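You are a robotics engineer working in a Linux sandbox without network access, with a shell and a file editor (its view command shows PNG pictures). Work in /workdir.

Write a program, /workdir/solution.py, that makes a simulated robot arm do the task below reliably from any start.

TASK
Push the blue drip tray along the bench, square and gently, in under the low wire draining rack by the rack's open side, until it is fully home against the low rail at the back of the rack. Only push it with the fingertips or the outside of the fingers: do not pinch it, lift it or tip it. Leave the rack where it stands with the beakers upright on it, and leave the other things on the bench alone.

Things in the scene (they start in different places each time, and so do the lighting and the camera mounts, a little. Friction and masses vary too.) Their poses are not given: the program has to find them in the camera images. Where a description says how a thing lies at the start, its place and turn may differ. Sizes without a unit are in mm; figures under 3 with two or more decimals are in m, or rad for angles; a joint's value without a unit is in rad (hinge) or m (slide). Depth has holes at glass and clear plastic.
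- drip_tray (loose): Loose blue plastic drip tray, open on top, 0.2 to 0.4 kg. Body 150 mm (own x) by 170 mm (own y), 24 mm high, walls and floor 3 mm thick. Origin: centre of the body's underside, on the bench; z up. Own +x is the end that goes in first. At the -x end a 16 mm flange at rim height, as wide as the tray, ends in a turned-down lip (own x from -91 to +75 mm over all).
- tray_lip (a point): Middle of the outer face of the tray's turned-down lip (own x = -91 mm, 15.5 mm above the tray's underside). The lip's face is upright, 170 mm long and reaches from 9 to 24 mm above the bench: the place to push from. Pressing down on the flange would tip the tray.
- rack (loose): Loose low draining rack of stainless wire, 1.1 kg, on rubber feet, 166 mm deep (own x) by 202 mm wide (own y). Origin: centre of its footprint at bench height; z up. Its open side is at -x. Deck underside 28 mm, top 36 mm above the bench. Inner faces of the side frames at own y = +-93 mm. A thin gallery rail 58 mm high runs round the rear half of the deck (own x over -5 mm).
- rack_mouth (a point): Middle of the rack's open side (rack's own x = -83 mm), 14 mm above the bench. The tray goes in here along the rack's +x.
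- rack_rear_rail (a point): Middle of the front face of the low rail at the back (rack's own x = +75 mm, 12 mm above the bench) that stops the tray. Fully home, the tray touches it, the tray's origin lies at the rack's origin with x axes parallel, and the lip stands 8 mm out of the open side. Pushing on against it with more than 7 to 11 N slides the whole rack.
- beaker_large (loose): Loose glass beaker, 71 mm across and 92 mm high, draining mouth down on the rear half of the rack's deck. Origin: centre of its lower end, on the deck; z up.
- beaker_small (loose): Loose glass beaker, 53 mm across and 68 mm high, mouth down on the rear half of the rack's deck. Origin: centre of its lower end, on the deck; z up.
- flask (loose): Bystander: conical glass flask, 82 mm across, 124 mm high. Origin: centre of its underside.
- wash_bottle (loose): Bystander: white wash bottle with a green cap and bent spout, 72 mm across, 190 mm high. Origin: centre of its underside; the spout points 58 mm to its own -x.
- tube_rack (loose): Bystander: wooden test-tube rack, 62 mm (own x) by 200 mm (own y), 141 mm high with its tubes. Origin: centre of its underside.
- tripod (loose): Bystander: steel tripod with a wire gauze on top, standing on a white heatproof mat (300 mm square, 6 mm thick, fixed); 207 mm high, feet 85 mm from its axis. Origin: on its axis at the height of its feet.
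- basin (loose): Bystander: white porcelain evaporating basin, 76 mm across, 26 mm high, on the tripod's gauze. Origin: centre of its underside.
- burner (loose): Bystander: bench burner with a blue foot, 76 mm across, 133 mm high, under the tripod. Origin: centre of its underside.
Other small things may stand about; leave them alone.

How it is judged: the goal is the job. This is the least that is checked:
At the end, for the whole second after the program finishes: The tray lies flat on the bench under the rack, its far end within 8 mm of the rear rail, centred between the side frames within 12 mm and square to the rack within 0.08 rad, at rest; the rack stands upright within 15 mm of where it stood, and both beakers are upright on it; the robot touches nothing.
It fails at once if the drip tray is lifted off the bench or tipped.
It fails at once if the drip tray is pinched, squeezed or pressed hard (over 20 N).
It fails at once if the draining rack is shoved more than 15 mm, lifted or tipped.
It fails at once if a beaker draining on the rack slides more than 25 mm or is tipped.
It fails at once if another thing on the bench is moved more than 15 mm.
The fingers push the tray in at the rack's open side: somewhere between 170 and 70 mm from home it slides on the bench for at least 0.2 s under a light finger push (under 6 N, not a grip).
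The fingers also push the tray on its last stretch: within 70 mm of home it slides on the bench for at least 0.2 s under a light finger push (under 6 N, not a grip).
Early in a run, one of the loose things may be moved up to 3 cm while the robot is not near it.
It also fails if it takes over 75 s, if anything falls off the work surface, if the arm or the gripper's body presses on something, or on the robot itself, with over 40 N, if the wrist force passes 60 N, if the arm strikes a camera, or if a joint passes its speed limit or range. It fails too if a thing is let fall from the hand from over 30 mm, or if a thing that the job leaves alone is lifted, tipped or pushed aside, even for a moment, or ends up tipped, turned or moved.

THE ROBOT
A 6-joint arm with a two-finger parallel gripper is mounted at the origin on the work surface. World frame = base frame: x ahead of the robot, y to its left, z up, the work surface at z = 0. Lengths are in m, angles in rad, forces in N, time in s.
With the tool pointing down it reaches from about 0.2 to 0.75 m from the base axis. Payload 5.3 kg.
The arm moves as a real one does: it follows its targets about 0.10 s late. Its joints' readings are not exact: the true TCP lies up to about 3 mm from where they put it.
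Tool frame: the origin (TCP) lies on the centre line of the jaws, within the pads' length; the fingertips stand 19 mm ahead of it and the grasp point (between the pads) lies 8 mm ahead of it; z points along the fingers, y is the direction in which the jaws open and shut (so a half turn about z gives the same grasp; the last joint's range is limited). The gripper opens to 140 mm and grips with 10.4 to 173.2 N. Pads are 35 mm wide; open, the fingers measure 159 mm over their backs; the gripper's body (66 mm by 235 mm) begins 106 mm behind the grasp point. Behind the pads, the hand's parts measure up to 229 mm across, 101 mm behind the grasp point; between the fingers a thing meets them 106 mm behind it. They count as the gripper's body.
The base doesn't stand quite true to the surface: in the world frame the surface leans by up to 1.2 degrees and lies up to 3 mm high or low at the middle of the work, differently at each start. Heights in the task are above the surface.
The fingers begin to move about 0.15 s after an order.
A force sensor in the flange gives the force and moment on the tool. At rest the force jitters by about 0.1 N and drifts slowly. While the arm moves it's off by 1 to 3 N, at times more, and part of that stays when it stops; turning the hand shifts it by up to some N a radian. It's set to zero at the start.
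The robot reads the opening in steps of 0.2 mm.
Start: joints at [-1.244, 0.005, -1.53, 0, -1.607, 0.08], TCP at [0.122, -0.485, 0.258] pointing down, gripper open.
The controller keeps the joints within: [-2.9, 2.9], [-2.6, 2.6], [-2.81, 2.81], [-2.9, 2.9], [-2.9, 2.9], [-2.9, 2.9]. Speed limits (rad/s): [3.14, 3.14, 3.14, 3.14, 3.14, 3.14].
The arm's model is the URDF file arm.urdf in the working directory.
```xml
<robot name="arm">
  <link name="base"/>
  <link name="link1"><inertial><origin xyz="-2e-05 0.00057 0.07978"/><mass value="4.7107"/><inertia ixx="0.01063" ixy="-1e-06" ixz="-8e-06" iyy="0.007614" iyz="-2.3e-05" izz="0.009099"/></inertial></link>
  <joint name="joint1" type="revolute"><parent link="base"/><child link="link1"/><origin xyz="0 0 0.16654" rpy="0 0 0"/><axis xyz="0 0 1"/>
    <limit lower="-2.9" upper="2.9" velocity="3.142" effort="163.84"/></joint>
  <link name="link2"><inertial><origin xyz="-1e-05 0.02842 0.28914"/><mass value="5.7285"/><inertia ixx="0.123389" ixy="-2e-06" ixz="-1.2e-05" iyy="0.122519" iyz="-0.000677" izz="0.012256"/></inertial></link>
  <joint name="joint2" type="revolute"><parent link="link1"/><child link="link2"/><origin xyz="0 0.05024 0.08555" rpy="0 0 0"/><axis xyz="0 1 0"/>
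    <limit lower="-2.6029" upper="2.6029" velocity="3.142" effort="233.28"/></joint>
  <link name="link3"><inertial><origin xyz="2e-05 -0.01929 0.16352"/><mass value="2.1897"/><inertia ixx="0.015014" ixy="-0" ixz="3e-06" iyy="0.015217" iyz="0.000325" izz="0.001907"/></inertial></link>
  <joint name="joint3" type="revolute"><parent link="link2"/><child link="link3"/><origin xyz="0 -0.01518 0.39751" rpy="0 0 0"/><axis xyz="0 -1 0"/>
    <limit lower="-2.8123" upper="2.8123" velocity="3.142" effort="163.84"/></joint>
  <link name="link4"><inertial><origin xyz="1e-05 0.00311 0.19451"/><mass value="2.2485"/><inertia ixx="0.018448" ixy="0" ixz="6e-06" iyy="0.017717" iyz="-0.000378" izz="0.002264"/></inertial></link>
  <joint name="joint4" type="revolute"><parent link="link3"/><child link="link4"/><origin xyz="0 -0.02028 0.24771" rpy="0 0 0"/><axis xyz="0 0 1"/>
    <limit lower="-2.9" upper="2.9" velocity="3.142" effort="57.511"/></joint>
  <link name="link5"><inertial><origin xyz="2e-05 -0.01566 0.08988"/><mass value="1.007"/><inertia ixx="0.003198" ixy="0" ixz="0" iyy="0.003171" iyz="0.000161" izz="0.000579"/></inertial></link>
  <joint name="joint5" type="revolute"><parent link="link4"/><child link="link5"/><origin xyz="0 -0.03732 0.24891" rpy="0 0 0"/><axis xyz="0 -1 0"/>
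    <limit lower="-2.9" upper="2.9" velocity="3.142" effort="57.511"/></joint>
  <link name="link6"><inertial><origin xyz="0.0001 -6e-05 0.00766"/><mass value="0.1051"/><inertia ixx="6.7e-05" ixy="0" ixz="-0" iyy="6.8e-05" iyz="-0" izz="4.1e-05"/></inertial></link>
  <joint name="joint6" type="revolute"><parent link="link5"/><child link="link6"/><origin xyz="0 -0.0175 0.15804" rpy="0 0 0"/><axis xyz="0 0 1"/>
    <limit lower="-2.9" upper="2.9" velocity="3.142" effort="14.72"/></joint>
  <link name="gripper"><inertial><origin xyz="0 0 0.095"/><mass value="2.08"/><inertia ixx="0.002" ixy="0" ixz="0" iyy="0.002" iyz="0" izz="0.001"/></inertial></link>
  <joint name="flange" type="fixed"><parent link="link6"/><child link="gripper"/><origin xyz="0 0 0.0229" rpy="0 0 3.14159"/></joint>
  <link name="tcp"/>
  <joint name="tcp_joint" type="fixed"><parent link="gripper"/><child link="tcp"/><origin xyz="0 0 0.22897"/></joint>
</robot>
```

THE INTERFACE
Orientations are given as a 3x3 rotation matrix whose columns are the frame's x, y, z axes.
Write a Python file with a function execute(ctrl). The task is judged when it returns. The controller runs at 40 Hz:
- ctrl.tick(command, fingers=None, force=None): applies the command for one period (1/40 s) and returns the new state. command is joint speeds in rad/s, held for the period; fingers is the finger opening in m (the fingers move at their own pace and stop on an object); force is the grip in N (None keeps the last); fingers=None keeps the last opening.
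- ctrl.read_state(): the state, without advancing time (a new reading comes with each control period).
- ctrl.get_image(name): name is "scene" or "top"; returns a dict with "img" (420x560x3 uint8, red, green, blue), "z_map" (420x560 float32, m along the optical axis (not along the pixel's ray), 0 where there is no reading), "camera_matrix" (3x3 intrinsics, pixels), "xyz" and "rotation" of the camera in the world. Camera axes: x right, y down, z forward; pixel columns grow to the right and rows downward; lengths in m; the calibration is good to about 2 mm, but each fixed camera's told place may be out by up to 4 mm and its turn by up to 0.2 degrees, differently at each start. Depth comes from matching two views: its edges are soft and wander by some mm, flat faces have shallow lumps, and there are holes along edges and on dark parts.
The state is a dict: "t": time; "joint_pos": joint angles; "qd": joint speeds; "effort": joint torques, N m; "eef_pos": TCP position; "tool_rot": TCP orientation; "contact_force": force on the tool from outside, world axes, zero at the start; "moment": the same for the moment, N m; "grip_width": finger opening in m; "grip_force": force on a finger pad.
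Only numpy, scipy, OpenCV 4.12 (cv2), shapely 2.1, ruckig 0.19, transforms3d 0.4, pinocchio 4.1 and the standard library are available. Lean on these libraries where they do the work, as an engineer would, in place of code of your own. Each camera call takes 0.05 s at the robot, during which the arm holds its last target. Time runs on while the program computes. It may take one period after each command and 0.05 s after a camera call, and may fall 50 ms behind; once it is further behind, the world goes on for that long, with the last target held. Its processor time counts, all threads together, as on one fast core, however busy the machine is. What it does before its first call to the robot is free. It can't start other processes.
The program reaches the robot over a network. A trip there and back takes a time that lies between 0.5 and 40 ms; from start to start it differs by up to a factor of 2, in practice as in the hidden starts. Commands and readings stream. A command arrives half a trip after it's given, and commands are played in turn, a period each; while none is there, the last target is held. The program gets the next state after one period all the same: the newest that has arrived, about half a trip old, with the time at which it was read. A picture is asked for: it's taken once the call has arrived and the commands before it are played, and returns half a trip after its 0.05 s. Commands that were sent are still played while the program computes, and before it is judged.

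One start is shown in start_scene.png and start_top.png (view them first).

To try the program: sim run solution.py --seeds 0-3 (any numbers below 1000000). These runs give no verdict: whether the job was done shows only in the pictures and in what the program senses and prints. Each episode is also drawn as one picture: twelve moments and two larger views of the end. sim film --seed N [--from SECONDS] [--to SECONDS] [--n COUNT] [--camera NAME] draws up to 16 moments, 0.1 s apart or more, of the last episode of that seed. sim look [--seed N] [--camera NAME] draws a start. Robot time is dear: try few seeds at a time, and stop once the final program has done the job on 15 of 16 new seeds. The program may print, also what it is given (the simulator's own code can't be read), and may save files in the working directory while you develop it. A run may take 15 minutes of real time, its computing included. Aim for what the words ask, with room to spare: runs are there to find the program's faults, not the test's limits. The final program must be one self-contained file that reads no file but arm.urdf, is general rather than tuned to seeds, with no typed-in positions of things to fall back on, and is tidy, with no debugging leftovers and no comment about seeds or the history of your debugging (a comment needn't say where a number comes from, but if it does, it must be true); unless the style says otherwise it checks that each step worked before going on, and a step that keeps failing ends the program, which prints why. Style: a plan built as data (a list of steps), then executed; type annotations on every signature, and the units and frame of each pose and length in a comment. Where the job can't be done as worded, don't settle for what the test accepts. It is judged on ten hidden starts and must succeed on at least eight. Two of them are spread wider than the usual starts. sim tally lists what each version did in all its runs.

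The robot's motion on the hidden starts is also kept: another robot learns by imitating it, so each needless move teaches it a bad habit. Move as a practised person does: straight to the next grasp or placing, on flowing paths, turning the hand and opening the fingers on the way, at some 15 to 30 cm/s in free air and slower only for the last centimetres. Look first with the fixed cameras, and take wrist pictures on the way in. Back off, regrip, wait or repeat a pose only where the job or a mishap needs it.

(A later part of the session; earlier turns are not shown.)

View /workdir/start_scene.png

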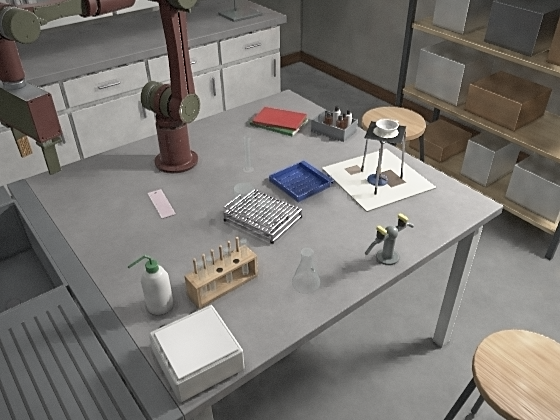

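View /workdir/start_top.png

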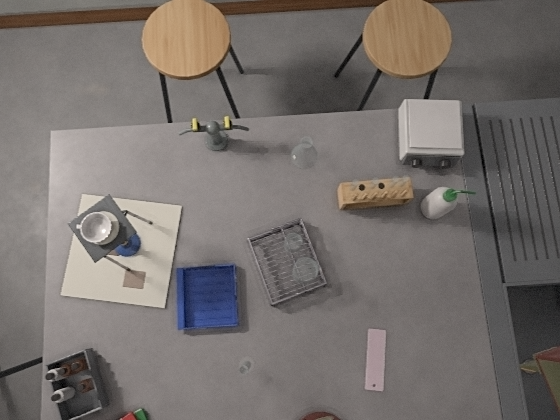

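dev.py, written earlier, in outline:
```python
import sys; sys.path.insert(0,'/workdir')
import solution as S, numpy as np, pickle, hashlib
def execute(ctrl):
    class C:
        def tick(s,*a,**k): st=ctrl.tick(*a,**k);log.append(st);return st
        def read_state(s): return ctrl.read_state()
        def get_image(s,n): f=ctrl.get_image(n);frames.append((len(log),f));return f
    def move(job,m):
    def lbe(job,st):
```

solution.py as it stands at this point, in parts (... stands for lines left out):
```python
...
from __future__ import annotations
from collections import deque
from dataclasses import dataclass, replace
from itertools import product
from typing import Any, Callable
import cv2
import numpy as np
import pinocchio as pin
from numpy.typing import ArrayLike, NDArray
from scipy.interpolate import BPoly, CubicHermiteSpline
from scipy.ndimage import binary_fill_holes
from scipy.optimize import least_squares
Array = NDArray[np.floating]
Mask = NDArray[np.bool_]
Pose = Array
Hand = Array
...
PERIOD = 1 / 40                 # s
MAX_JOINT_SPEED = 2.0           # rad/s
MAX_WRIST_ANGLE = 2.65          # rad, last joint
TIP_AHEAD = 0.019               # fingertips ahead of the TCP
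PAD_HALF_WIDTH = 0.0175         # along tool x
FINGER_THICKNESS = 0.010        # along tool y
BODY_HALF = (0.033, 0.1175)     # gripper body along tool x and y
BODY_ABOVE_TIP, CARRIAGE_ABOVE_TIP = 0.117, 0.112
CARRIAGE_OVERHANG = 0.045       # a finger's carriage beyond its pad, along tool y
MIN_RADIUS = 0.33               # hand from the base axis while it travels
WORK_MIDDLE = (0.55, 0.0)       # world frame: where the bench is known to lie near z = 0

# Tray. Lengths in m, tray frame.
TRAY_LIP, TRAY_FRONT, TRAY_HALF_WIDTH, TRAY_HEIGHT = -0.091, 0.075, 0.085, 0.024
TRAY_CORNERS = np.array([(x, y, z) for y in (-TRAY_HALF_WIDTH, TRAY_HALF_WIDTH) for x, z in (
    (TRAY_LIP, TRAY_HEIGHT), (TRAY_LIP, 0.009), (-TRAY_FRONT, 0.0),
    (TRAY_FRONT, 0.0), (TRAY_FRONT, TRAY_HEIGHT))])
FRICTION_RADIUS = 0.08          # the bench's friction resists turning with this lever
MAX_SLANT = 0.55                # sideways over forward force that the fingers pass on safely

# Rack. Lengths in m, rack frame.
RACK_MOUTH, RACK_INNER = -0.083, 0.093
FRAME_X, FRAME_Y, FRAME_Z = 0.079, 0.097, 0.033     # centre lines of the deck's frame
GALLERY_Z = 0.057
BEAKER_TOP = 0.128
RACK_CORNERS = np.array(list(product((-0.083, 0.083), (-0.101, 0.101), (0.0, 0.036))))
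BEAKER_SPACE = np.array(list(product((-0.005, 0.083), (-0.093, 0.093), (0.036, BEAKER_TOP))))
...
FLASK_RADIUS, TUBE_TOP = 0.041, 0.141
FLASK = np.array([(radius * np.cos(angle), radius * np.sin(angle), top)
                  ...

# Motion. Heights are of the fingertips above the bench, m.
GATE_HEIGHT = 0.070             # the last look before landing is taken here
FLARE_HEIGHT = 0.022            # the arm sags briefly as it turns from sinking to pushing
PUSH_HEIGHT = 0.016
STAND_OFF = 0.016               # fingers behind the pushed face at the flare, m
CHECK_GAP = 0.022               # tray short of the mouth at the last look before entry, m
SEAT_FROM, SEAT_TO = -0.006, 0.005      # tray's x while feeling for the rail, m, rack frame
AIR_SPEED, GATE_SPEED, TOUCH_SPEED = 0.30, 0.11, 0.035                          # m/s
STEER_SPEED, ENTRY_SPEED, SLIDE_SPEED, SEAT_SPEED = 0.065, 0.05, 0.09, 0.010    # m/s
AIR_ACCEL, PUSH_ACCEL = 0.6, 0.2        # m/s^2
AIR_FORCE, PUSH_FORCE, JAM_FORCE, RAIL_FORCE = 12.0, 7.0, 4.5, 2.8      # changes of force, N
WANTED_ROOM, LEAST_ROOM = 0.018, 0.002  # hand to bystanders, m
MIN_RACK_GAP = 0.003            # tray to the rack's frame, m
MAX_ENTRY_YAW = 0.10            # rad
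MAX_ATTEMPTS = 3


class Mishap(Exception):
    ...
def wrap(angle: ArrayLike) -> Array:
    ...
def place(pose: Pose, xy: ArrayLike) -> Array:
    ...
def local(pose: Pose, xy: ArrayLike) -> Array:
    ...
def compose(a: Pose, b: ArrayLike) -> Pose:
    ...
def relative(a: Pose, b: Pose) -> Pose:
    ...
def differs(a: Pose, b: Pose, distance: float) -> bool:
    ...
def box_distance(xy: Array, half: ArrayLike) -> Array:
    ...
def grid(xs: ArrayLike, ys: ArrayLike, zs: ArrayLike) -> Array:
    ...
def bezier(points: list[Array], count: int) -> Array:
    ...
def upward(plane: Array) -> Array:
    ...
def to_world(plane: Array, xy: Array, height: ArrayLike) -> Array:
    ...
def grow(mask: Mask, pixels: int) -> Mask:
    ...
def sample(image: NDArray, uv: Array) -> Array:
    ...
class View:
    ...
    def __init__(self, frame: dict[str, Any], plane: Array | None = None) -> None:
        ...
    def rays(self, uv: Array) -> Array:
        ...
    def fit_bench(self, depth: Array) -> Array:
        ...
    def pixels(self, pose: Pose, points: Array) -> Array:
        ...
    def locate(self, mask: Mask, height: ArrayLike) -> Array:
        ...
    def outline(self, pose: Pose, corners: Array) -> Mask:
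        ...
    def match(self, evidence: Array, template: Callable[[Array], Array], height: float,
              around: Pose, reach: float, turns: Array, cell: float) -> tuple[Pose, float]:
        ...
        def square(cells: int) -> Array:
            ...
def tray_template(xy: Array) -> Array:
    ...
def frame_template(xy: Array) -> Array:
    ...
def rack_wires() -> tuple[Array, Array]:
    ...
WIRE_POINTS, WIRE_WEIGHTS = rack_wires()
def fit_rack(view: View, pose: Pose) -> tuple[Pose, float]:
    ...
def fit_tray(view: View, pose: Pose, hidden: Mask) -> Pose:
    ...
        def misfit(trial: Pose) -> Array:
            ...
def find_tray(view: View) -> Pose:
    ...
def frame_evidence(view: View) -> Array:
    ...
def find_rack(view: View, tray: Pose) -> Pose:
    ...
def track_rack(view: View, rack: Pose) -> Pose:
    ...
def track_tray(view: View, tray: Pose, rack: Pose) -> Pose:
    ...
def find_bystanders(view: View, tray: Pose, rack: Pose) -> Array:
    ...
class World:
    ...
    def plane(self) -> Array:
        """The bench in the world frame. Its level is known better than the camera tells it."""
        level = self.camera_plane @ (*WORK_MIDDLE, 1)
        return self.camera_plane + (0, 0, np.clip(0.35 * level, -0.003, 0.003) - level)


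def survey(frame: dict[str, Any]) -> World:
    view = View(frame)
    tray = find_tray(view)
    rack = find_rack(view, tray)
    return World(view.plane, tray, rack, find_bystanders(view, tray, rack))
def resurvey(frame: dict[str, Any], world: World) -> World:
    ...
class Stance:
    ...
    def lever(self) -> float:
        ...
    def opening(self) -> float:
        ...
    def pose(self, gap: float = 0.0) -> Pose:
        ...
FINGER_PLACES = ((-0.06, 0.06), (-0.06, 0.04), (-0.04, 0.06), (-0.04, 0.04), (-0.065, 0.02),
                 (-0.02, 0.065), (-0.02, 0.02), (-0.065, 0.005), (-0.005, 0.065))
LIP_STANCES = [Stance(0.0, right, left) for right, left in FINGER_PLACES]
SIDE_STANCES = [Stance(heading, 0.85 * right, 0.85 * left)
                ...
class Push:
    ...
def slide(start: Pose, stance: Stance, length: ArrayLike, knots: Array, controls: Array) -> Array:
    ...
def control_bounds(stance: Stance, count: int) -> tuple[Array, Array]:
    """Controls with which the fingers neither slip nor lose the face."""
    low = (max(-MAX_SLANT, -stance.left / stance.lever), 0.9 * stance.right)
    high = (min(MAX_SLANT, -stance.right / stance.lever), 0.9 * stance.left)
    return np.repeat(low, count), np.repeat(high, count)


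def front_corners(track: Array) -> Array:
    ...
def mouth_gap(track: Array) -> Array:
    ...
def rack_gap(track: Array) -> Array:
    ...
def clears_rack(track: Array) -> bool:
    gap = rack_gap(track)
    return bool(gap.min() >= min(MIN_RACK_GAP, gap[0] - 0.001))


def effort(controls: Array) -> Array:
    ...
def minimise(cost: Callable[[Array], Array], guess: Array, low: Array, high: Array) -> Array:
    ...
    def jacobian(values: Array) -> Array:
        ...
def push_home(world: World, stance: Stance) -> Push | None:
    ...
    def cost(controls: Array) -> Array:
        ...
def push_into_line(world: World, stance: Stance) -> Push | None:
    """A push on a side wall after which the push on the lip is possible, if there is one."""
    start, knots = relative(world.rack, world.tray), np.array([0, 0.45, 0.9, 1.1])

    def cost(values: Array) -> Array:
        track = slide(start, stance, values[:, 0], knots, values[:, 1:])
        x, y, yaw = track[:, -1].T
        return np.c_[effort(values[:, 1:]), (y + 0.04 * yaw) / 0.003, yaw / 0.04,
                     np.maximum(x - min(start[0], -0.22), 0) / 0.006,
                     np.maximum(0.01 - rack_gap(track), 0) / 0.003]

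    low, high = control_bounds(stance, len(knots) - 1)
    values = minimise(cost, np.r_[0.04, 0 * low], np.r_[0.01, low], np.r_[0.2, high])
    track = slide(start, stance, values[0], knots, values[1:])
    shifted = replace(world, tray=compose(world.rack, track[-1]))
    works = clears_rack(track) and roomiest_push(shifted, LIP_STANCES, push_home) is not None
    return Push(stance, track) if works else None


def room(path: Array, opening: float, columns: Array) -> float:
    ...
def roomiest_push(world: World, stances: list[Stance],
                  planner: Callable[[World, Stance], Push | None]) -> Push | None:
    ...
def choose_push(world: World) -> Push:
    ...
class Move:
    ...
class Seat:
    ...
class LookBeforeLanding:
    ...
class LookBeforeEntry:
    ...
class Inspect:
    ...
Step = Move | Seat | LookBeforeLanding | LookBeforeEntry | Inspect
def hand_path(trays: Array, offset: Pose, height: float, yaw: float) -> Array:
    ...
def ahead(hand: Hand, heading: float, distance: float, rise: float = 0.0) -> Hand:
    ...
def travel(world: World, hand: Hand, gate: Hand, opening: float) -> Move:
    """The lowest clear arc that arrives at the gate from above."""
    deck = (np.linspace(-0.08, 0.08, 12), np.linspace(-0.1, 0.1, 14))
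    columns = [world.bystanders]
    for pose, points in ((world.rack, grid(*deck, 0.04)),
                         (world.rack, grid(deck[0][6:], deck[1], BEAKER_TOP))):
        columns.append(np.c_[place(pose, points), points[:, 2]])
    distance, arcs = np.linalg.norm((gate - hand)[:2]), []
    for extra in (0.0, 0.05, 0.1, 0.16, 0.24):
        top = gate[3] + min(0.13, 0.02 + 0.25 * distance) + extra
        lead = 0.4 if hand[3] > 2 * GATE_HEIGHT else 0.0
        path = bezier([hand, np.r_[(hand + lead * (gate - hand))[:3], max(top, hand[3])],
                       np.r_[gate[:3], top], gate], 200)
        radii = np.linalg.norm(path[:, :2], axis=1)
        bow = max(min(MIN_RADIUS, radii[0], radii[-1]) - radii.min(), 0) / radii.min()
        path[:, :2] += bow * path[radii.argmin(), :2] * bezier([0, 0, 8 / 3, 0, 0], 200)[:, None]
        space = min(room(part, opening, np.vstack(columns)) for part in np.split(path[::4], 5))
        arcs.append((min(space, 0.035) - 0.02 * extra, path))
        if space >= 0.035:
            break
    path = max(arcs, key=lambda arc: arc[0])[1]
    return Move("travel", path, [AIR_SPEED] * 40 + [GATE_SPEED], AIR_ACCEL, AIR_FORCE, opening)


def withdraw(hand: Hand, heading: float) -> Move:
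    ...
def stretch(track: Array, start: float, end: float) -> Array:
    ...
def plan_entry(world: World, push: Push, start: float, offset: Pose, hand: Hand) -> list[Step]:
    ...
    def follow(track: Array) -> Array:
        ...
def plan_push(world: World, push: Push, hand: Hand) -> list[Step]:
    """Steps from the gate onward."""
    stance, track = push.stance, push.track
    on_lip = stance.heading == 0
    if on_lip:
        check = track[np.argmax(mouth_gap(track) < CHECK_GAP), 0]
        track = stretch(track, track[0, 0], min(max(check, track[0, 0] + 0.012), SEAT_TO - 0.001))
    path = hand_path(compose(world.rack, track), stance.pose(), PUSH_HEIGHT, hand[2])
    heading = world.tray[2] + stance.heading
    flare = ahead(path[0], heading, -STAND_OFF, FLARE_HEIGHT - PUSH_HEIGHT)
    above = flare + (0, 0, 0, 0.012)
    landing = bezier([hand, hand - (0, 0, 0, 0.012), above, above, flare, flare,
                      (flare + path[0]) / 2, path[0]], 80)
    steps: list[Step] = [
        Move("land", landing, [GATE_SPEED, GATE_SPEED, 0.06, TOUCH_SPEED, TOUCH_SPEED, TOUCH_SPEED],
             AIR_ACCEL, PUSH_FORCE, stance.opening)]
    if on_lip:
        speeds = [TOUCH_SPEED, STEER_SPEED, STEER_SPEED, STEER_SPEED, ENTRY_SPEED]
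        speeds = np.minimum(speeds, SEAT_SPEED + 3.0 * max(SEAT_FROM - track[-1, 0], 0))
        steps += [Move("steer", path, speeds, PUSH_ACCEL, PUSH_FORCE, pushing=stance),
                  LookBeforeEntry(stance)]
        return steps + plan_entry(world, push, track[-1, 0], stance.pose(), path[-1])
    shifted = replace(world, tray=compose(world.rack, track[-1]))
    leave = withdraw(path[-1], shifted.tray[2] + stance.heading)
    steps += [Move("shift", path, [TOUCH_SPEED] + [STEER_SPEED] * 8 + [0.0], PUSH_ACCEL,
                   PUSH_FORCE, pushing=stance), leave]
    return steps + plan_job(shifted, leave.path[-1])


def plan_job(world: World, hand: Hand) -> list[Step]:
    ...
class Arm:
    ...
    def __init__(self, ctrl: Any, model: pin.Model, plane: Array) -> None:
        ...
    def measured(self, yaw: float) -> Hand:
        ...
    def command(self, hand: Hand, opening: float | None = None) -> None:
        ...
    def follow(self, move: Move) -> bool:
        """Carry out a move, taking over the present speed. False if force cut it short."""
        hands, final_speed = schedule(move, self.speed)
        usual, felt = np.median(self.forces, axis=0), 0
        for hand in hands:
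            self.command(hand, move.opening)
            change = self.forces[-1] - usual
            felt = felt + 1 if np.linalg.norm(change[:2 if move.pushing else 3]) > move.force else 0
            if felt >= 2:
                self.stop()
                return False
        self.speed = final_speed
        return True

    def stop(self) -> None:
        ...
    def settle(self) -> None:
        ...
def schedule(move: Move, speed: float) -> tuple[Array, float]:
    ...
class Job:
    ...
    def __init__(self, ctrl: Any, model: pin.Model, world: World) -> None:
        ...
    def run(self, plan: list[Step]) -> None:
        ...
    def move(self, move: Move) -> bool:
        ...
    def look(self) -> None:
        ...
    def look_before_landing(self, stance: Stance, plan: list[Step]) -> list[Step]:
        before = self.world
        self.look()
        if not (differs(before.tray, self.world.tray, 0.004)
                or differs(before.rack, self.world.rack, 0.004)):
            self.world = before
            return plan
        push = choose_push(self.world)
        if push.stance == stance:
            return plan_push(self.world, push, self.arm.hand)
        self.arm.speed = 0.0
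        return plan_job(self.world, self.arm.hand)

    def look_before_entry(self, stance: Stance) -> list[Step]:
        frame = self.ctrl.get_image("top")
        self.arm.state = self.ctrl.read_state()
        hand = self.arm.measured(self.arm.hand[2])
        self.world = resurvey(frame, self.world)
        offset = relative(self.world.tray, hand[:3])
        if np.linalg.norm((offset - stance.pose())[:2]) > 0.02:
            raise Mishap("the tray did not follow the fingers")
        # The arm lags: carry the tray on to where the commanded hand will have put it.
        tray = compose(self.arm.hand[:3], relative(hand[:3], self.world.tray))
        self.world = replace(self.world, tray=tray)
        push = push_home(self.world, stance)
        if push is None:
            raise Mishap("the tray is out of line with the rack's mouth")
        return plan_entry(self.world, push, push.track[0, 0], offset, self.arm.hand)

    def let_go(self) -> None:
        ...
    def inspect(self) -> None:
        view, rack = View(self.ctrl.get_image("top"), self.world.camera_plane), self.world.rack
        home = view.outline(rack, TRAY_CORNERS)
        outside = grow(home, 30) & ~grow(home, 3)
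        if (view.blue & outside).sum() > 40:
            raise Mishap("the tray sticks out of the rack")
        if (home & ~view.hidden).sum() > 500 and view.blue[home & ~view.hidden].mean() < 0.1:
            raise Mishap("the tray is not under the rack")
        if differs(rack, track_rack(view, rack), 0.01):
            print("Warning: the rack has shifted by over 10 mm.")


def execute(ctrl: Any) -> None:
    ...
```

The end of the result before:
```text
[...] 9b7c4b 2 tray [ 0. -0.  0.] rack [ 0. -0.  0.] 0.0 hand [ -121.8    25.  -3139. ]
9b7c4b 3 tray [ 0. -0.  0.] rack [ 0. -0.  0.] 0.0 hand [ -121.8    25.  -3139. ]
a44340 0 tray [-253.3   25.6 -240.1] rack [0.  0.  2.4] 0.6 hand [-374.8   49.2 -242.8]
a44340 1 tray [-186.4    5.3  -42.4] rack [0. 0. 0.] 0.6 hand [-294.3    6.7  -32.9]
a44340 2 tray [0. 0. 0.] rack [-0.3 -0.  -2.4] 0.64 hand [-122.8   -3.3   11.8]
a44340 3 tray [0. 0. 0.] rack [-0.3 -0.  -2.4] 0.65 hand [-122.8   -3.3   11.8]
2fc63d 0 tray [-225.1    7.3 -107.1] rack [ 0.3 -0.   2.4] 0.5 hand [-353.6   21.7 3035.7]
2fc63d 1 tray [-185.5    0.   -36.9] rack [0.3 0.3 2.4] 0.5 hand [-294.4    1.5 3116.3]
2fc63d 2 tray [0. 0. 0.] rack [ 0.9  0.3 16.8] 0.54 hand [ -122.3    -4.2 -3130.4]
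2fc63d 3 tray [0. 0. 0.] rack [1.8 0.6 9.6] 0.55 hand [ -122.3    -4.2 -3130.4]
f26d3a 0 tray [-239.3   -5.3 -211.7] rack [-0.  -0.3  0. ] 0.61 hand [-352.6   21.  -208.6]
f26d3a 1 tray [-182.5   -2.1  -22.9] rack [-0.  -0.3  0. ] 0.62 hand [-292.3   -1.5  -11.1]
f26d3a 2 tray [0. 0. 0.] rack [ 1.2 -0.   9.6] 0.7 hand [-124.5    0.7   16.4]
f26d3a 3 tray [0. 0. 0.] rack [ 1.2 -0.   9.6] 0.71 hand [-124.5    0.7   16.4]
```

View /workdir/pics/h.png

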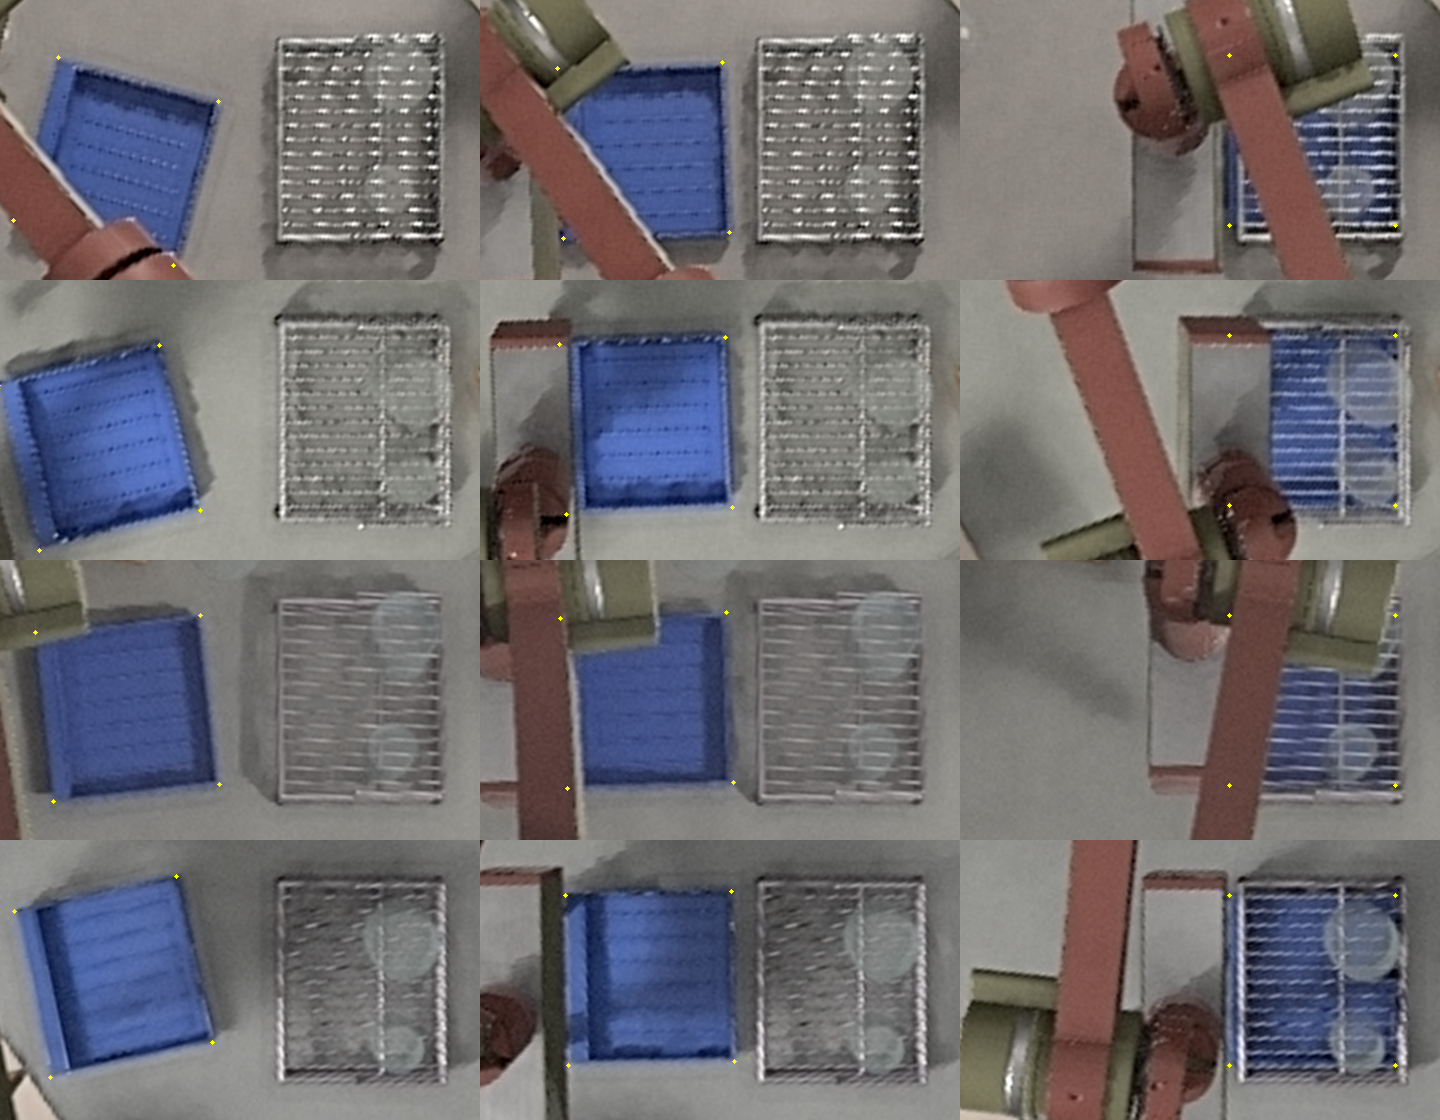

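```bash
cd /workdir; cat > a5.py <<'E'
import solution as S,pickle,numpy as np,sys
np.set_printoptions(suppress=True,linewidth=220,precision=1)
for k in sys.argv[1:]:
    d=pickle.load(open(f'data/r_{k}.pkl','rb'));w=S.survey(d['frames'][0][1]);L=d['log']
    t=np.array([s['t'] for s in L]);P=np.array([s['eef_pos'] for s in L]);x=S.local(w.rack,P)[:,0]*1e3
    F=S.local(np.array([0,0,w.rack[2]]),np.array([s['contact_force'] for s in L]))[:,0]
    b=[n for n in d['notes'] if n[0]=='seat'][-1][2]
    print(k,'x',x[b-6:b+10]+108.5,'\n  F',F[b-6:b+10])
    v=np.linalg.norm(np.diff(P,axis=0),axis=1)/np.maximum(np.diff(t),1e-3)*100
    print('  v',v[::3].round().astype(int))
E
python3 a5.py 9b7c4b a44340 2fc63d f26d3a
```

```text
9b7c4b x [2.  2.2 2.5 2.6 2.7 2.7 2.9 3.  3.  3.  3.  3.  2.8 2.4 1.5 0.1] 
  F [-0.4 -0.2 -1.2 -4.2 -6.2 -8.1 -6.9 -4.5 -5.5 -5.4 -5.  -4.   0.8  1.7  3.2  3.5]
  v [ 0  2  3  8 13 17 22 26 29 30 30 30 30 30 29 29 29 29 29 29 29 29 29 29 29 29 29 29 29 29 29 29 29 30 29 26 21 14  6 10 12 12 10  7  6  4  4  5  6  6  4  3  3  2  3  3  3  3  3  4  4  4  5  5  5  5  5  5  5  5  6  7  7
  7  6  6  2  3  5  5  5  5  5  5  5  5  5  5  5  5  5  6  7  8  9  9  9 10  9  9  9  9  9  9  9  9  9  8  7  6  4  3  3  2  2  1  1  1  1  1  1  1  0  2  7  8  7  8 14 15 12  7  4  1]
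a44340 x [ 1.3  1.5  1.8  2.   2.   2.   2.1  2.1  2.   2.   2.1  2.   2.   1.5  0.5 -1.1] 
  F [-0.8 -1.  -1.1 -3.2 -3.8 -3.7 -4.2 -3.2 -2.4 -2.7 -2.6 -2.3  0.4  1.9  3.   2.2]
  v [ 0  2  3  9 15 18 22 26 28 30 30 30 30 30 30 31 31 31 31 31 31 30 30 30 30 30 30 30 29 29 30 30 30 30 30 30 30 30 30 30 30 30 30 30 30 29 27 22 18  6 10 12 12 10  8  6  4  3  3  3  4  4  4  4  5  5  4  5  5  5  6  6  6
  6  6  6  6  6  6  6  6  6  5  5  2  4  5  5  5  5  5  5  5  5  5  5  6  5  6  8  9  9  9  9  9  9  9  9  9  9  9  9  9  9  8  7  5  4  3  3  2  2  1  1  1  1  1  1  1  0  0  0  2  8  6  8 11 16 16 12  7  3  0]
2fc63d x [ 1.3  1.6  1.8  1.9  2.   2.   2.1  2.1  2.1  2.1  2.1  2.   1.8  1.2  0.2 -1.3] 
  F [-1.9 -2.  -3.6 -5.6 -6.7 -7.8 -8.4 -7.9 -7.6 -7.4 -7.3 -5.6  0.1  1.4  1.3  0.1]
  v [ 0  2  4  9 14 18 23 27 29 30 30 30 30 29 29 29 29 29 29 30 30 30 30 30 30 30 30 30 29 27 21 18  6 10 12 12 10  7  6  5  4  4  3  4  4  3  3  3  4  5  6  6  7  7  7  7  6  5  2  4  5  5  5  5  5  5  5  5  5  5  5  6  7
  9  9  9  9  9  9  9  9  9  9  9  9  9 10  9  7  5  4  3  3  2  2  1  1  1  1  1  1  1  1  1  0  0  0  4  7  6  9 15 17 15 10  5  2]
f26d3a x [-0.9 -0.6 -0.4 -0.3 -0.2  0.   0.2  0.3  0.3  0.3  0.3  0.2 -0.1 -0.8 -2.1 -3.6] 
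  F [-0.4 -0.2 -2.  -4.8 -6.6 -5.7 -5.8 -4.  -4.4 -4.2 -4.4 -1.6  2.7  2.   1.7  1.6]
  v [ 0  2  4  9 14 18 22 26 30 30 30 30 30 30 30 30 30 30 30 30 30 30 29 29 30 30 30 30 30 30 30 30 30 30 30 30 30 30 30 30 30 30 30 30 30 30 29 26 22 14  6 11 12 11  9  7  5  4  3  3  4  5  5  4  3  3  3  4  4  5  5  5  5
  6  6  6  6  6  6  6  5  2  4  5  5  5  5  5  5  5  5  5  6  8  9  9  9  9  9  9  9  9  9  9  9  9  9  9  9  7  6  5  4  3  2  2  1  1  1  1  1  1  1  1  1  0  0  0  3  7  6  7 13 16 15 11  6  3  1]
```

```bash
cd /workdir; python3 - <<'E'
s=open('solution.py').read()
def sub(a,b):
    global s
    assert s.count(a)==1,(a,s.count(a));s=s.replace(a,b)
sub("-0.006, 0.005 ","-0.005, 0.005 ")
sub("0.09, 0.010 ","0.09, 0.008 ")
sub("12.0, 7.0, 4.5, 2.8","12.0, 7.0, 4.5, 2.3")
sub('''        usual, felt = np.median(self.forces, axis=0), 0
''','''        usual = np.median(self.forces, axis=0)      # the sensor's offset wanders
''')
sub('''            change = self.forces[-1] - usual
            felt = felt + 1 if np.linalg.norm(change[:2 if move.pushing else 3]) > move.force else 0
            if felt >= 2:
''','''            change = (self.forces[-1] + self.forces[-2]) / 2 - usual
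            if np.linalg.norm(change[:2] if move.pushing else change) > move.force:
''')
sub('''        frame = self.ctrl.get_image("top")
        self.arm.state = self.ctrl.read_state()
        hand = self.arm.measured(self.arm.hand[2])
''','''        before = self.arm.measured(self.arm.hand[2])
        frame = self.ctrl.get_image("top")
        self.arm.state = self.ctrl.read_state()
        hand = (before + self.arm.measured(before[2])) / 2      # at the moment of the picture
''')
sub('''        if push.stance == stance:
            return plan_push(self.world, push, self.arm.hand)
''','''        if push.stance.heading == stance.heading:
            plan = plan_push(self.world, push, self.arm.hand)
            opening = max(stance.opening, push.stance.opening)
            if room(plan[0].path, opening, self.world.bystanders) > LEAST_ROOM:
                return plan
''')
sub('''        outside = grow(home, 30) & ~grow(home, 3)
        if (view.blue & outside).sum() > 40:''','''        doorstep = grid((-0.17, TRAY_LIP - 0.011), (-TRAY_HALF_WIDTH, TRAY_HALF_WIDTH), 0.02)
        if (view.blue & view.outline(rack, doorstep)).sum() > 40:''')
open('solution.py','w').write(s)
E
cat > mc.py <<'E'
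import solution as S,numpy as np,collections,time
np.set_printoptions(suppress=True,precision=0)
rng=np.random.default_rng(0);rack=np.array([.5,0,-1.57])
for name,Y,T,D in(('usual',.025,.3,0),('usual+move',.025,.3,.03),('wide',.04,.48,0),('wide+move',.04,.48,.03)):
    c=collections.Counter();tm=0;ey=[]
    for i in range(120):
        a=rng.uniform(0,6.3);rel=np.array([rng.uniform(-.265,-.222)+D*np.cos(a),rng.uniform(-Y,Y)+D*np.sin(a),rng.uniform(.06,T)*rng.choice([-1,1])])
        w=S.World(np.zeros(3),S.compose(rack,rel),rack,np.array([[9.,9,.1]]));t=time.time()
        try:
            p=S.choose_push(w);c['lip' if p.stance.heading==0 else 'side']+=1;S.plan_job(w,np.array([.122,-.485,-1.324,.238]))
            if p.stance.heading==0: ey.append(abs(p.track[np.argmax(S.mouth_gap(p.track)<0),2]))
        except S.Mishap: c['none']+=1;print('  none',rel*1e3,S.mouth_gap(rel)*1e3)
        tm=max(tm,time.time()-t)
    print(name,dict(c),round(tm,2),np.percentile(ey,[50,90,100])*1e3)
E
OMP_NUM_THREADS=1 python3 mc.py
```

```text
usual {'lip': 119, 'side': 1} 0.17 [ 0.  1. 27.]
usual+move {'lip': 106, 'side': 14} 0.33 [ 0.  3. 60.]
wide {'side': 29, 'lip': 91} 0.38 [ 0.  2. 36.]
wide+move {'lip': 95, 'side': 25} 0.42 [  0.   3. 237.]
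```

```bash
cd /workdir; sed -i 's/^MAX_SLANT = 0.55 /MAX_SLANT = 0.6  /; s/0\.9 \* stance\.right/stance.right/; s/0\.9 \* stance\.left/stance.left/' solution.py; OMP_NUM_THREADS=1 python3 mc.py
cat > dev_stale.py <<'E'
import sys; sys.path.insert(0,'/workdir')
import dev,solution as S,numpy as np
def hook():
    o=S.survey
    def sv(f):
        w=o(f);rng=np.random.default_rng(int(abs(f['xyz'][0])*1e6));a=rng.uniform(0,6.3);d=np.array([.03*np.cos(a),.03*np.sin(a),rng.uniform(-.15,.15)])
        k='tray' if rng.random()<.6 else 'rack';print('stale',k,d*1e3)
        return S.replace(w,**{k:S.compose(getattr(w,k),d)})
    S.survey=sv
dev.HOOK=hook
execute=dev.execute
E
cat > dev_side.py <<'E'
import sys; sys.path.insert(0,'/workdir')
import dev,solution as S,numpy as np,pinocchio as pin
def execute(ctrl):
    w=S.survey(ctrl.get_image('top'));job=S.Job(ctrl,pin.buildModelFromUrdf('arm.urdf'),w);h0=job.arm.hand.copy()
    rel=S.relative(w.rack,w.tray);sg=np.sign(rel[1]+.075*rel[2]);st=S.Stance(sg*np.pi/2,-.05,.05)
    tr=S.slide(rel,st,.05,np.array([0,.9,1.1]),np.array([0,0,-.02*sg,-.02*sg]))
    gate=S.hand_path(w.tray,st.pose(.016),.07,h0[2])[0]
    pj=S.plan_job;S.plan_job=lambda *a:[]
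    job.run([S.travel(w,h0,gate,.1)]+S.plan_push(w,S.Push(st,tr),gate));S.plan_job=pj
    h=job.arm.hand;job.move(S.Move('b',S.bezier([h,h+[0,0,0,.3],h0,h0],100),[.4]*20+[0],.8,99));job.arm.settle();job.arm.settle()
    dev.execute(ctrl)
E
cat > dev_jam.py <<'E'
import sys; sys.path.insert(0,'/workdir')
import dev,solution as S,numpy as np
def hook():
    o=S.survey;tr=S.track_rack;lg=S.Job.let_go;bad=[1]
    S.survey=lambda f:(lambda w:S.replace(w,rack=S.compose(w.rack,[0,.016,0])))(o(f))
    S.track_rack=lambda v,r: r if bad else tr(v,r)
    def l(j): bad.clear();lg(j)
    S.Job.let_go=l
dev.HOOK=hook
execute=dev.execute
E
sim run dev_stale.py --seeds 0,2,5,10; sim run dev_side.py --seeds 8,10; sim run dev_jam.py --seeds 5,2
```

```text
usual {'lip': 119, 'side': 1} 0.27 [ 0.  1. 28.]
usual+move {'lip': 109, 'side': 11} 0.44 [  0.   4. 168.]
wide {'side': 25, 'lip': 95} 0.42 [ 0.  3. 44.]
wide+move {'lip': 97, 'side': 23} 0.46 [  0.   2. 156.]
seed 0: ran (11.52 s)
  peaks (forces smoothed over 0.04 s; joint_speed as a share of its limit): {'wrist_N': 3.34, 'joint_speed': 0.21}
  printed:
    stale tray [-20.2  22.2  76.3]
    travel   0.09-2.59 ok=True dF 5.0/4.2 h 93..242 end 93
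      gate: [-255.9   42.1  222.7] (0.0, -0.06, 0.06) moved [ 18.6 -23.8 -75.9] [ 0. -0.  0.]
    land     2.69-3.84 ok=True dF 3.3/3.3 h 14..78 end 14
    steer    3.87-5.14 ok=True dF 2.7/2.2 h 13..17 end 17
      entry: expected [-187.2   15.1  -88.5] seen [-186.8   12.   -87.2] rack [ 0. -0.  0.]
    slide in 5.24-8.37 ok=True dF 2.1/1.4 h 15..18 end 16
    seat     8.39-9.12 ok=False dF 3.0/2.9 h 16..16 end 16 rail at -0.8 pre 0.7
    withdraw 9.14-9.94 ok=True dF 2.9/2.5 h 17..68 end 68
    The tray is home against the rear rail.
    19479b
seed 2: ran (11.4 s)
  peaks (forces smoothed over 0.04 s; joint_speed as a share of its limit): {'wrist_N': 5.2, 'joint_speed': 0.21}
  printed:
    stale tray [-15.2  25.8  27.6]
    travel   0.09-2.49 ok=True dF 5.8/3.1 h 93..248 end 93
      gate: [-247.4   42.2 -258. ] (0.0, -0.06, 0.06) moved [ 14.4 -26.4 -32.2] [ 0. -0.  0.]
    land     2.59-3.74 ok=True dF 3.5/3.0 h 14..79 end 14
    steer    3.77-5.14 ok=True dF 1.7/1.5 h 13..17 end 16
      entry: expected [-180.2   -0.1  -23.1] seen [-183.     0.4  -28.6] rack [ 0. -0.  0.]
    slide in 5.24-8.12 ok=True dF 2.4/1.8 h 16..17 end 17
    seat     8.14-8.99 ok=False dF 5.7/4.6 h 16..17 end 16 rail at 0.2 pre 1.1
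    withdraw 9.02-9.82 ok=True dF 4.8/4.0 h 16..67 end 67
    The tray is home against the rear rail.
    29c4b2
seed 5: ran (12.59 s)
  peaks (forces smoothed over 0.04 s; joint_speed as a share of its limit): {'wrist_N': 4.11, 'joint_speed': 0.34}
  printed:
    stale rack [  9.7 -28.4  -3.5]
    travel   0.09-3.44 ok=True dF 4.9/4.1 h 89..249 end 89
      gate: [-267.8   22.8 -294.1] (0.0, -0.06, 0.06) moved [-0.3  0.4 -2.3] [-9.8 28.3  4.8]
    land     3.55-4.60 ok=True dF 4.3/3.8 h 14..77 end 14
    steer    4.62-6.35 ok=True dF 2.7/2.6 h 13..17 end 17
      entry: expected [-178.2   -2.8    1.7] seen [-176.4   -2.7  -13.1] rack [0. 0. 0.]
    slide in 6.45-9.20 ok=True dF 1.9/1.7 h 16..17 end 17
    seat     9.22-10.18 ok=False dF 3.1/3.0 h 17..17 end 17 rail at 2.2 pre 0.7
    withdraw 10.20-11.00 ok=True dF 4.1/3.4 h 16..68 end 68
    The tray is home against the rear rail.
    0afe5f
seed 10: ran (11.61 s)
  peaks (forces smoothed over 0.04 s; joint_speed as a share of its limit): {'wrist_N': 6.85, 'joint_speed': 0.2}
  printed:
    stale tray [-25.1 -16.5  37.4]
    travel   0.09-2.94 ok=True dF 5.3/3.2 h 90..237 end 90
      gate: [-264.6  -42.4  258.1] (0.0, -0.06, 0.06) moved [ 26.5  14.9 -43.9] [ 0. -0.  0.]
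    land     3.04-4.24 ok=True dF 4.7/4.3 h 18..78 end 18
    steer    4.27-5.59 ok=True dF 2.4/2.1 h 16..18 end 17
      entry: expected [-179.1   -1.7   19. ] seen [-179.4   -3.8   16.3] rack [ 0. -0.  0.]
    slide in 5.70-8.50 ok=True dF 1.5/1.5 h 16..17 end 16
    seat     8.53-9.20 ok=False dF 5.3/3.7 h 16..16 end 16 rail at -1.4 pre 0.8
    withdraw 9.22-10.03 ok=True dF 6.7/6.6 h 17..67 end 67
    The tray is home against the rear rail.
    feaf8c
seed 0 drawn, picture: /workdir/pics/film_28_0.png
seed 2 drawn, picture: /workdir/pics/film_28_2.png
seed 5 drawn, picture: /workdir/pics/film_28_5.png
seed 10 drawn, picture: /workdir/pics/film_28_10.png
4 run
seed 8: ran (27.71 s, 0.11 s of it while the program computed)
  peaks (forces smoothed over 0.04 s; joint_speed as a share of its limit): {'wrist_N': 6.72, 'joint_speed': 0.62}
  printed:
    travel   9.80-13.05 ok=True dF 10.1/10.0 h 89..236 end 89
      gate: [-238.9  -51.8 -242.4] (-1.6, -0.051, 0.051) moved [-0.  0.  0.] [0. 0. 0.]
    land     13.15-14.20 ok=True dF 2.6/2.3 h 13..77 end 13
    shift    14.22-14.93 ok=True dF 1.5/1.4 h 13..15 end 15
    withdraw 14.95-15.75 ok=True dF 3.3/2.5 h 15..65 end 65
    travel   15.78-17.20 ok=True dF 10.1/9.0 h 66..121 end 92
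      gate: [-246.2  -60.7  -88.9] (0.0, -0.06, 0.06) moved [0. 0. 0.] [0. 0. 0.]
    land     17.31-18.36 ok=True dF 3.4/2.5 h 13..81 end 13
    steer    18.38-20.16 ok=True dF 2.5/2.5 h 13..15 end 15
      entry: expected [-201.4  -48.5  304.1] seen [-201.3  -44.9  294.2] rack [0. 0. 0.]
    slide in 20.31-24.61 ok=True dF 2.4/2.0 h 14..16 end 15
    seat     24.63-25.31 ok=False dF 8.2/5.9 h 15..15 end 15 rail at -0.3 pre 1.0
    withdraw 25.33-26.13 ok=True dF 6.2/5.5 h 15..66 end 66
    The tray is home against the rear rail.
    a509c3
seed 10: ran (21.55 s, 0.05 s of it while the program computed)
  peaks (forces smoothed over 0.04 s; joint_speed as a share of its limit): {'wrist_N': 6.32, 'joint_speed': 0.55}
  printed:
    travel   8.44-11.32 ok=True dF 4.1/3.8 h 87..238 end 87
      gate: [-238.7  -70.8   58.4] (0.0, -0.06, 0.06) moved [ 0. -0.  0.] [ 0. -0.  0.]
    land     11.43-12.47 ok=True dF 2.4/2.2 h 10..74 end 10
    steer    12.50-13.75 ok=True dF 2.5/2.1 h 10..17 end 11
      entry: expected [-202.1  -54.3  333.8] seen [-204.2  -52.8  329.4] rack [ 0. -0.  0.]
    slide in 13.90-18.43 ok=True dF 2.9/2.6 h 12..14 end 14
    seat     18.45-19.12 ok=False dF 6.7/4.9 h 14..14 end 14 rail at -2.1 pre 0.7
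    withdraw 19.15-19.98 ok=True dF 6.3/6.2 h 14..65 end 65
    The tray is home against the rear rail.
    feaf8c
seed 8 drawn, picture: /workdir/pics/film_30_8.png
seed 10 drawn, picture: /workdir/pics/film_30_10.png
2 run
seed 5: ran (9.6 s)
  peaks (forces smoothed over 0.04 s; joint_speed as a share of its limit): {'wrist_N': 6.53, 'joint_speed': 0.34}
  printed:
    travel   0.09-3.44 ok=True dF 4.9/4.1 h 89..249 end 89
      gate: [-258.   -20.7 -297.6] (0.0, -0.06, 0.06) moved [-0.  0.  0.] [0. 0. 0.]
    land     3.55-4.60 ok=True dF 4.3/3.7 h 14..77 end 14
    steer    4.62-6.38 ok=True dF 2.7/2.5 h 13..17 end 17
      entry: expected [-181.4   -6.8   17.9] seen [-181.2   -6.3    9.4] rack [0. 0. 0.]
    slide in 6.47-7.10 ok=False dF 6.1/5.5 h 17..17 end 17
    Backing off: unexpected force during the step 'slide in'.
    withdraw 7.12-7.92 ok=True dF 6.2/4.0 h 17..67 end 67
    No plan: no push with room for the hand gets the tray in from [-0.2  0.   0. ] (rack frame).
    No plan: no push with room for the hand gets the tray in from [-0.2  0.   0. ] (rack frame).
    Stopped: the job failed 3 times, for the reasons above.
    0afe5f
seed 2: ran (25.5 s)
  peaks (forces smoothed over 0.04 s; joint_speed as a share of its limit): {'wrist_N': 5.79, 'joint_speed': 0.61}
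  printed:
    travel   0.09-2.57 ok=True dF 5.8/3.1 h 93..248 end 93
      gate: [-240.1   -2.9 -285.6] (0.0, -0.06, 0.06) moved [ 0. -0.  0.] [ 0. -0.  0.]
    land     2.67-3.72 ok=True dF 4.0/3.1 h 14..79 end 14
    steer    3.74-5.09 ok=True dF 1.9/1.7 h 13..17 end 17
      entry: expected [-178.6   -2.9  -11.3] seen [-178.2   -3.   -19. ] rack [ 0. -0.  0.]
    slide in 5.19-5.79 ok=False dF 6.7/5.9 h 16..17 end 17
    Backing off: unexpected force during the step 'slide in'.
    withdraw 5.82-6.62 ok=True dF 5.6/5.2 h 17..66 end 66
    travel   6.84-8.39 ok=True dF 5.4/4.5 h 70..160 end 93
      gate: [-158.9   12.4   40.5] (-1.6, -0.051, 0.051) moved [ 0. -0.  0.] [ 0. -0.  0.]
    land     8.49-9.54 ok=True dF 3.4/2.1 h 15..81 end 15
    shift    9.57-10.24 ok=True dF 1.3/1.3 h 15..16 end 16
    withdraw 10.27-11.07 ok=True dF 3.3/3.0 h 16..66 end 66
    travel   11.09-12.52 ok=True dF 5.4/4.4 h 67..123 end 91
      gate: [-172.   -13.3   50.7] (0.0, -0.06, 0.06) moved [-0.8 -4.8 -3.5] [ 0. -0.  0.]
    travel   12.62-14.19 ok=True dF 5.5/4.8 h 78..157 end 94
      gate: [-172.5  -18.2   47.2] (1.6, -0.051, 0.051) moved [ 0. -0.  0.] [ 0. -0.  0.]
    land     14.29-15.34 ok=True dF 5.0/3.5 h 14..79 end 14
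    shift    15.37-16.09 ok=True dF 1.9/1.5 h 14..17 end 17
    withdraw 16.12-16.92 ok=True dF 3.2/2.6 h 17..66 end 66
    travel   16.94-18.37 ok=True dF 4.9/4.1 h 67..122 end 94
      gate: [-184.1    5.   -31. ] (0.0, -0.06, 0.06) moved [ 4.6 -6.6  0.4] [ 0. -0.  0.]
    land     18.48-19.52 ok=True dF 2.8/2.4 h 14..83 end 14
    steer    19.55-19.75 ok=True dF 1.6/0.7 h 13..15 end 15
      entry: expected [-167.7   -1.1   -8.9] seen [-172.5   -1.4   -8.4] rack [ 0. -0.  0.]
    slide in 19.86-22.53 ok=True dF 2.0/1.4 h 16..17 end 16
    seat     22.56-23.08 ok=False dF 3.3/2.7 h 16..17 end 17 rail at -2.7 pre 0.6
    withdraw 23.11-23.91 ok=True dF 4.5/3.7 h 17..67 end 67
    The tray is home against the rear rail.
    29c4b2
seed 2 drawn, picture: /workdir/pics/film_32_2.png
seed 5 drawn, picture: /workdir/pics/film_32_5.png
2 run
```

```bash
cd /workdir; python3 - <<'E'
s=open('solution.py').read()
def sub(a,b):
    global s
    assert s.count(a)==1,(a,s.count(a));s=s.replace(a,b)
sub("12.0, 7.0, 4.5, 2.3","20.0, 7.0, 4.5, 2.3")
sub('''    gap = rack_gap(track)
    return bool(gap.min() >= min(MIN_RACK_GAP, gap[0] - 0.001))''','''    """Whether a track passes the side frames; from close by, no margin for drift is needed."""
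    gap = rack_gap(track)
    margin = MIN_RACK_GAP if mouth_gap(track[0]) > 1.5 * CHECK_GAP else 0.001
    return bool(gap.min() >= min(margin, gap[0] - 0.002))''')
sub('''        return np.c_[effort(values[:, 1:]), (y + 0.04 * yaw) / 0.003, yaw / 0.04,
                     np.maximum(x - min(start[0], -0.22), 0) / 0.006,
                     np.maximum(0.01 - rack_gap(track), 0) / 0.003]''','''        return np.c_[effort(values[:, 1:]), (y + 0.06 * yaw) / 0.001, yaw / 0.03,
                     np.maximum(x - min(start[0], -0.22), 0) / 0.015,
                     np.maximum(least_gap - rack_gap(track), 0) / 0.001]''')
sub('''np.array([0, 0.45, 0.9, 1.1])
''','''np.array([0, 0.45, 0.9, 1.1])
    least_gap = min(float(rack_gap(start)), 0.008)
''')
sub("np.r_[0.04, 0 * low], np.r_[0.01, low]","np.r_[0.02, 0 * low], np.r_[0.003, low]")
sub('''    shifted = replace(world, tray=compose(world.rack, track[-1]))
    works = clears_rack(track) and roomiest_push(shifted, LIP_STANCES, push_home) is not None
''','''    trays = compose(world.rack, track)
    path = hand_path(trays[::8], stance.pose(), PUSH_HEIGHT, 0.0)
    works = (clears_rack(track) and room(path, stance.opening, world.rack_columns) > 0.008
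             and roomiest_push(replace(world, tray=trays[-1]), LIP_STANCES, push_home))
''')
sub('''    deck = (np.linspace(-0.08, 0.08, 12), np.linspace(-0.1, 0.1, 14))
    columns = [world.bystanders]
    for pose, points in ((world.rack, grid(*deck, 0.04)),
                         (world.rack, grid(deck[0][6:], deck[1], BEAKER_TOP))):
        columns.append(np.c_[place(pose, points), points[:, 2]])
''','''    columns = np.vstack([world.bystanders, world.rack_columns])
''')
sub("room(part, opening, np.vstack(columns))","room(part, opening, columns)")
sub('''0.003) - level)
''','''0.003) - level)

    @property
    def rack_columns(self) -> Array:
        """The rack with its beakers as columns (x, y, top), bench frame."""
        points = grid(np.linspace(RACK_MOUTH, -RACK_MOUTH, 12), np.linspace(-0.101, 0.101, 14), 0)
        return np.c_[place(self.rack, points), np.where(points[:, 0] > -0.01, BEAKER_TOP, 0.036)]
''')
open('solution.py','w').write(s)
E
cat > mc2.py <<'E'
import solution as S,numpy as np,collections
np.set_printoptions(suppress=True,precision=0)
rng=np.random.default_rng(0);rack=np.array([.5,0,-1.57])
for name,G in(('jam',(-.002,.003)),('late',(.005,.05))):
    c=collections.Counter();E=[]
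    for i in range(100):
        rel=np.array([-.2,rng.uniform(.009,.035)*rng.choice([-1,1]),rng.uniform(-.12,.12)]);rel[0]+=S.mouth_gap(rel)-rng.uniform(*G)
        w=S.World(np.zeros(3),S.compose(rack,rel),rack,np.array([[9.,9,.1]]))
        try:
            p=S.choose_push(w);c['lip' if p.stance.heading==0 else 'side']+=1
            if p.stance.heading:E.append(p.track[-1])
        except S.Mishap: c['none']+=1;print('  none',rel*1e3,S.mouth_gap(rel)*1e3)
    print(name,dict(c),np.percentile(E,[0,10,50,90,100],axis=0).T*1e3)
E
OMP_NUM_THREADS=1 python3 mc2.py; OMP_NUM_THREADS=1 python3 mc.py
```

```text
jam {'side': 89, 'lip': 11} [[-178. -173. -165. -161. -159.]
 [  -4.   -1.   -0.    1.    3.]
 [ -55.   -8.    1.   21.   60.]]
late {'side': 43, 'lip': 57} [[-213. -201. -182. -173. -166.]
 [  -2.   -1.    0.    0.   37.]
 [ -15.   -6.   -0.    9.   26.]]
usual {'lip': 119, 'side': 1} 0.28 [ 0.  1. 28.]
usual+move {'lip': 109, 'side': 11} 0.35 [  0.   4. 168.]
wide {'side': 25, 'lip': 95} 0.35 [ 0.  3. 44.]
wide+move {'lip': 97, 'side': 23} 0.39 [  0.   2. 156.]
```

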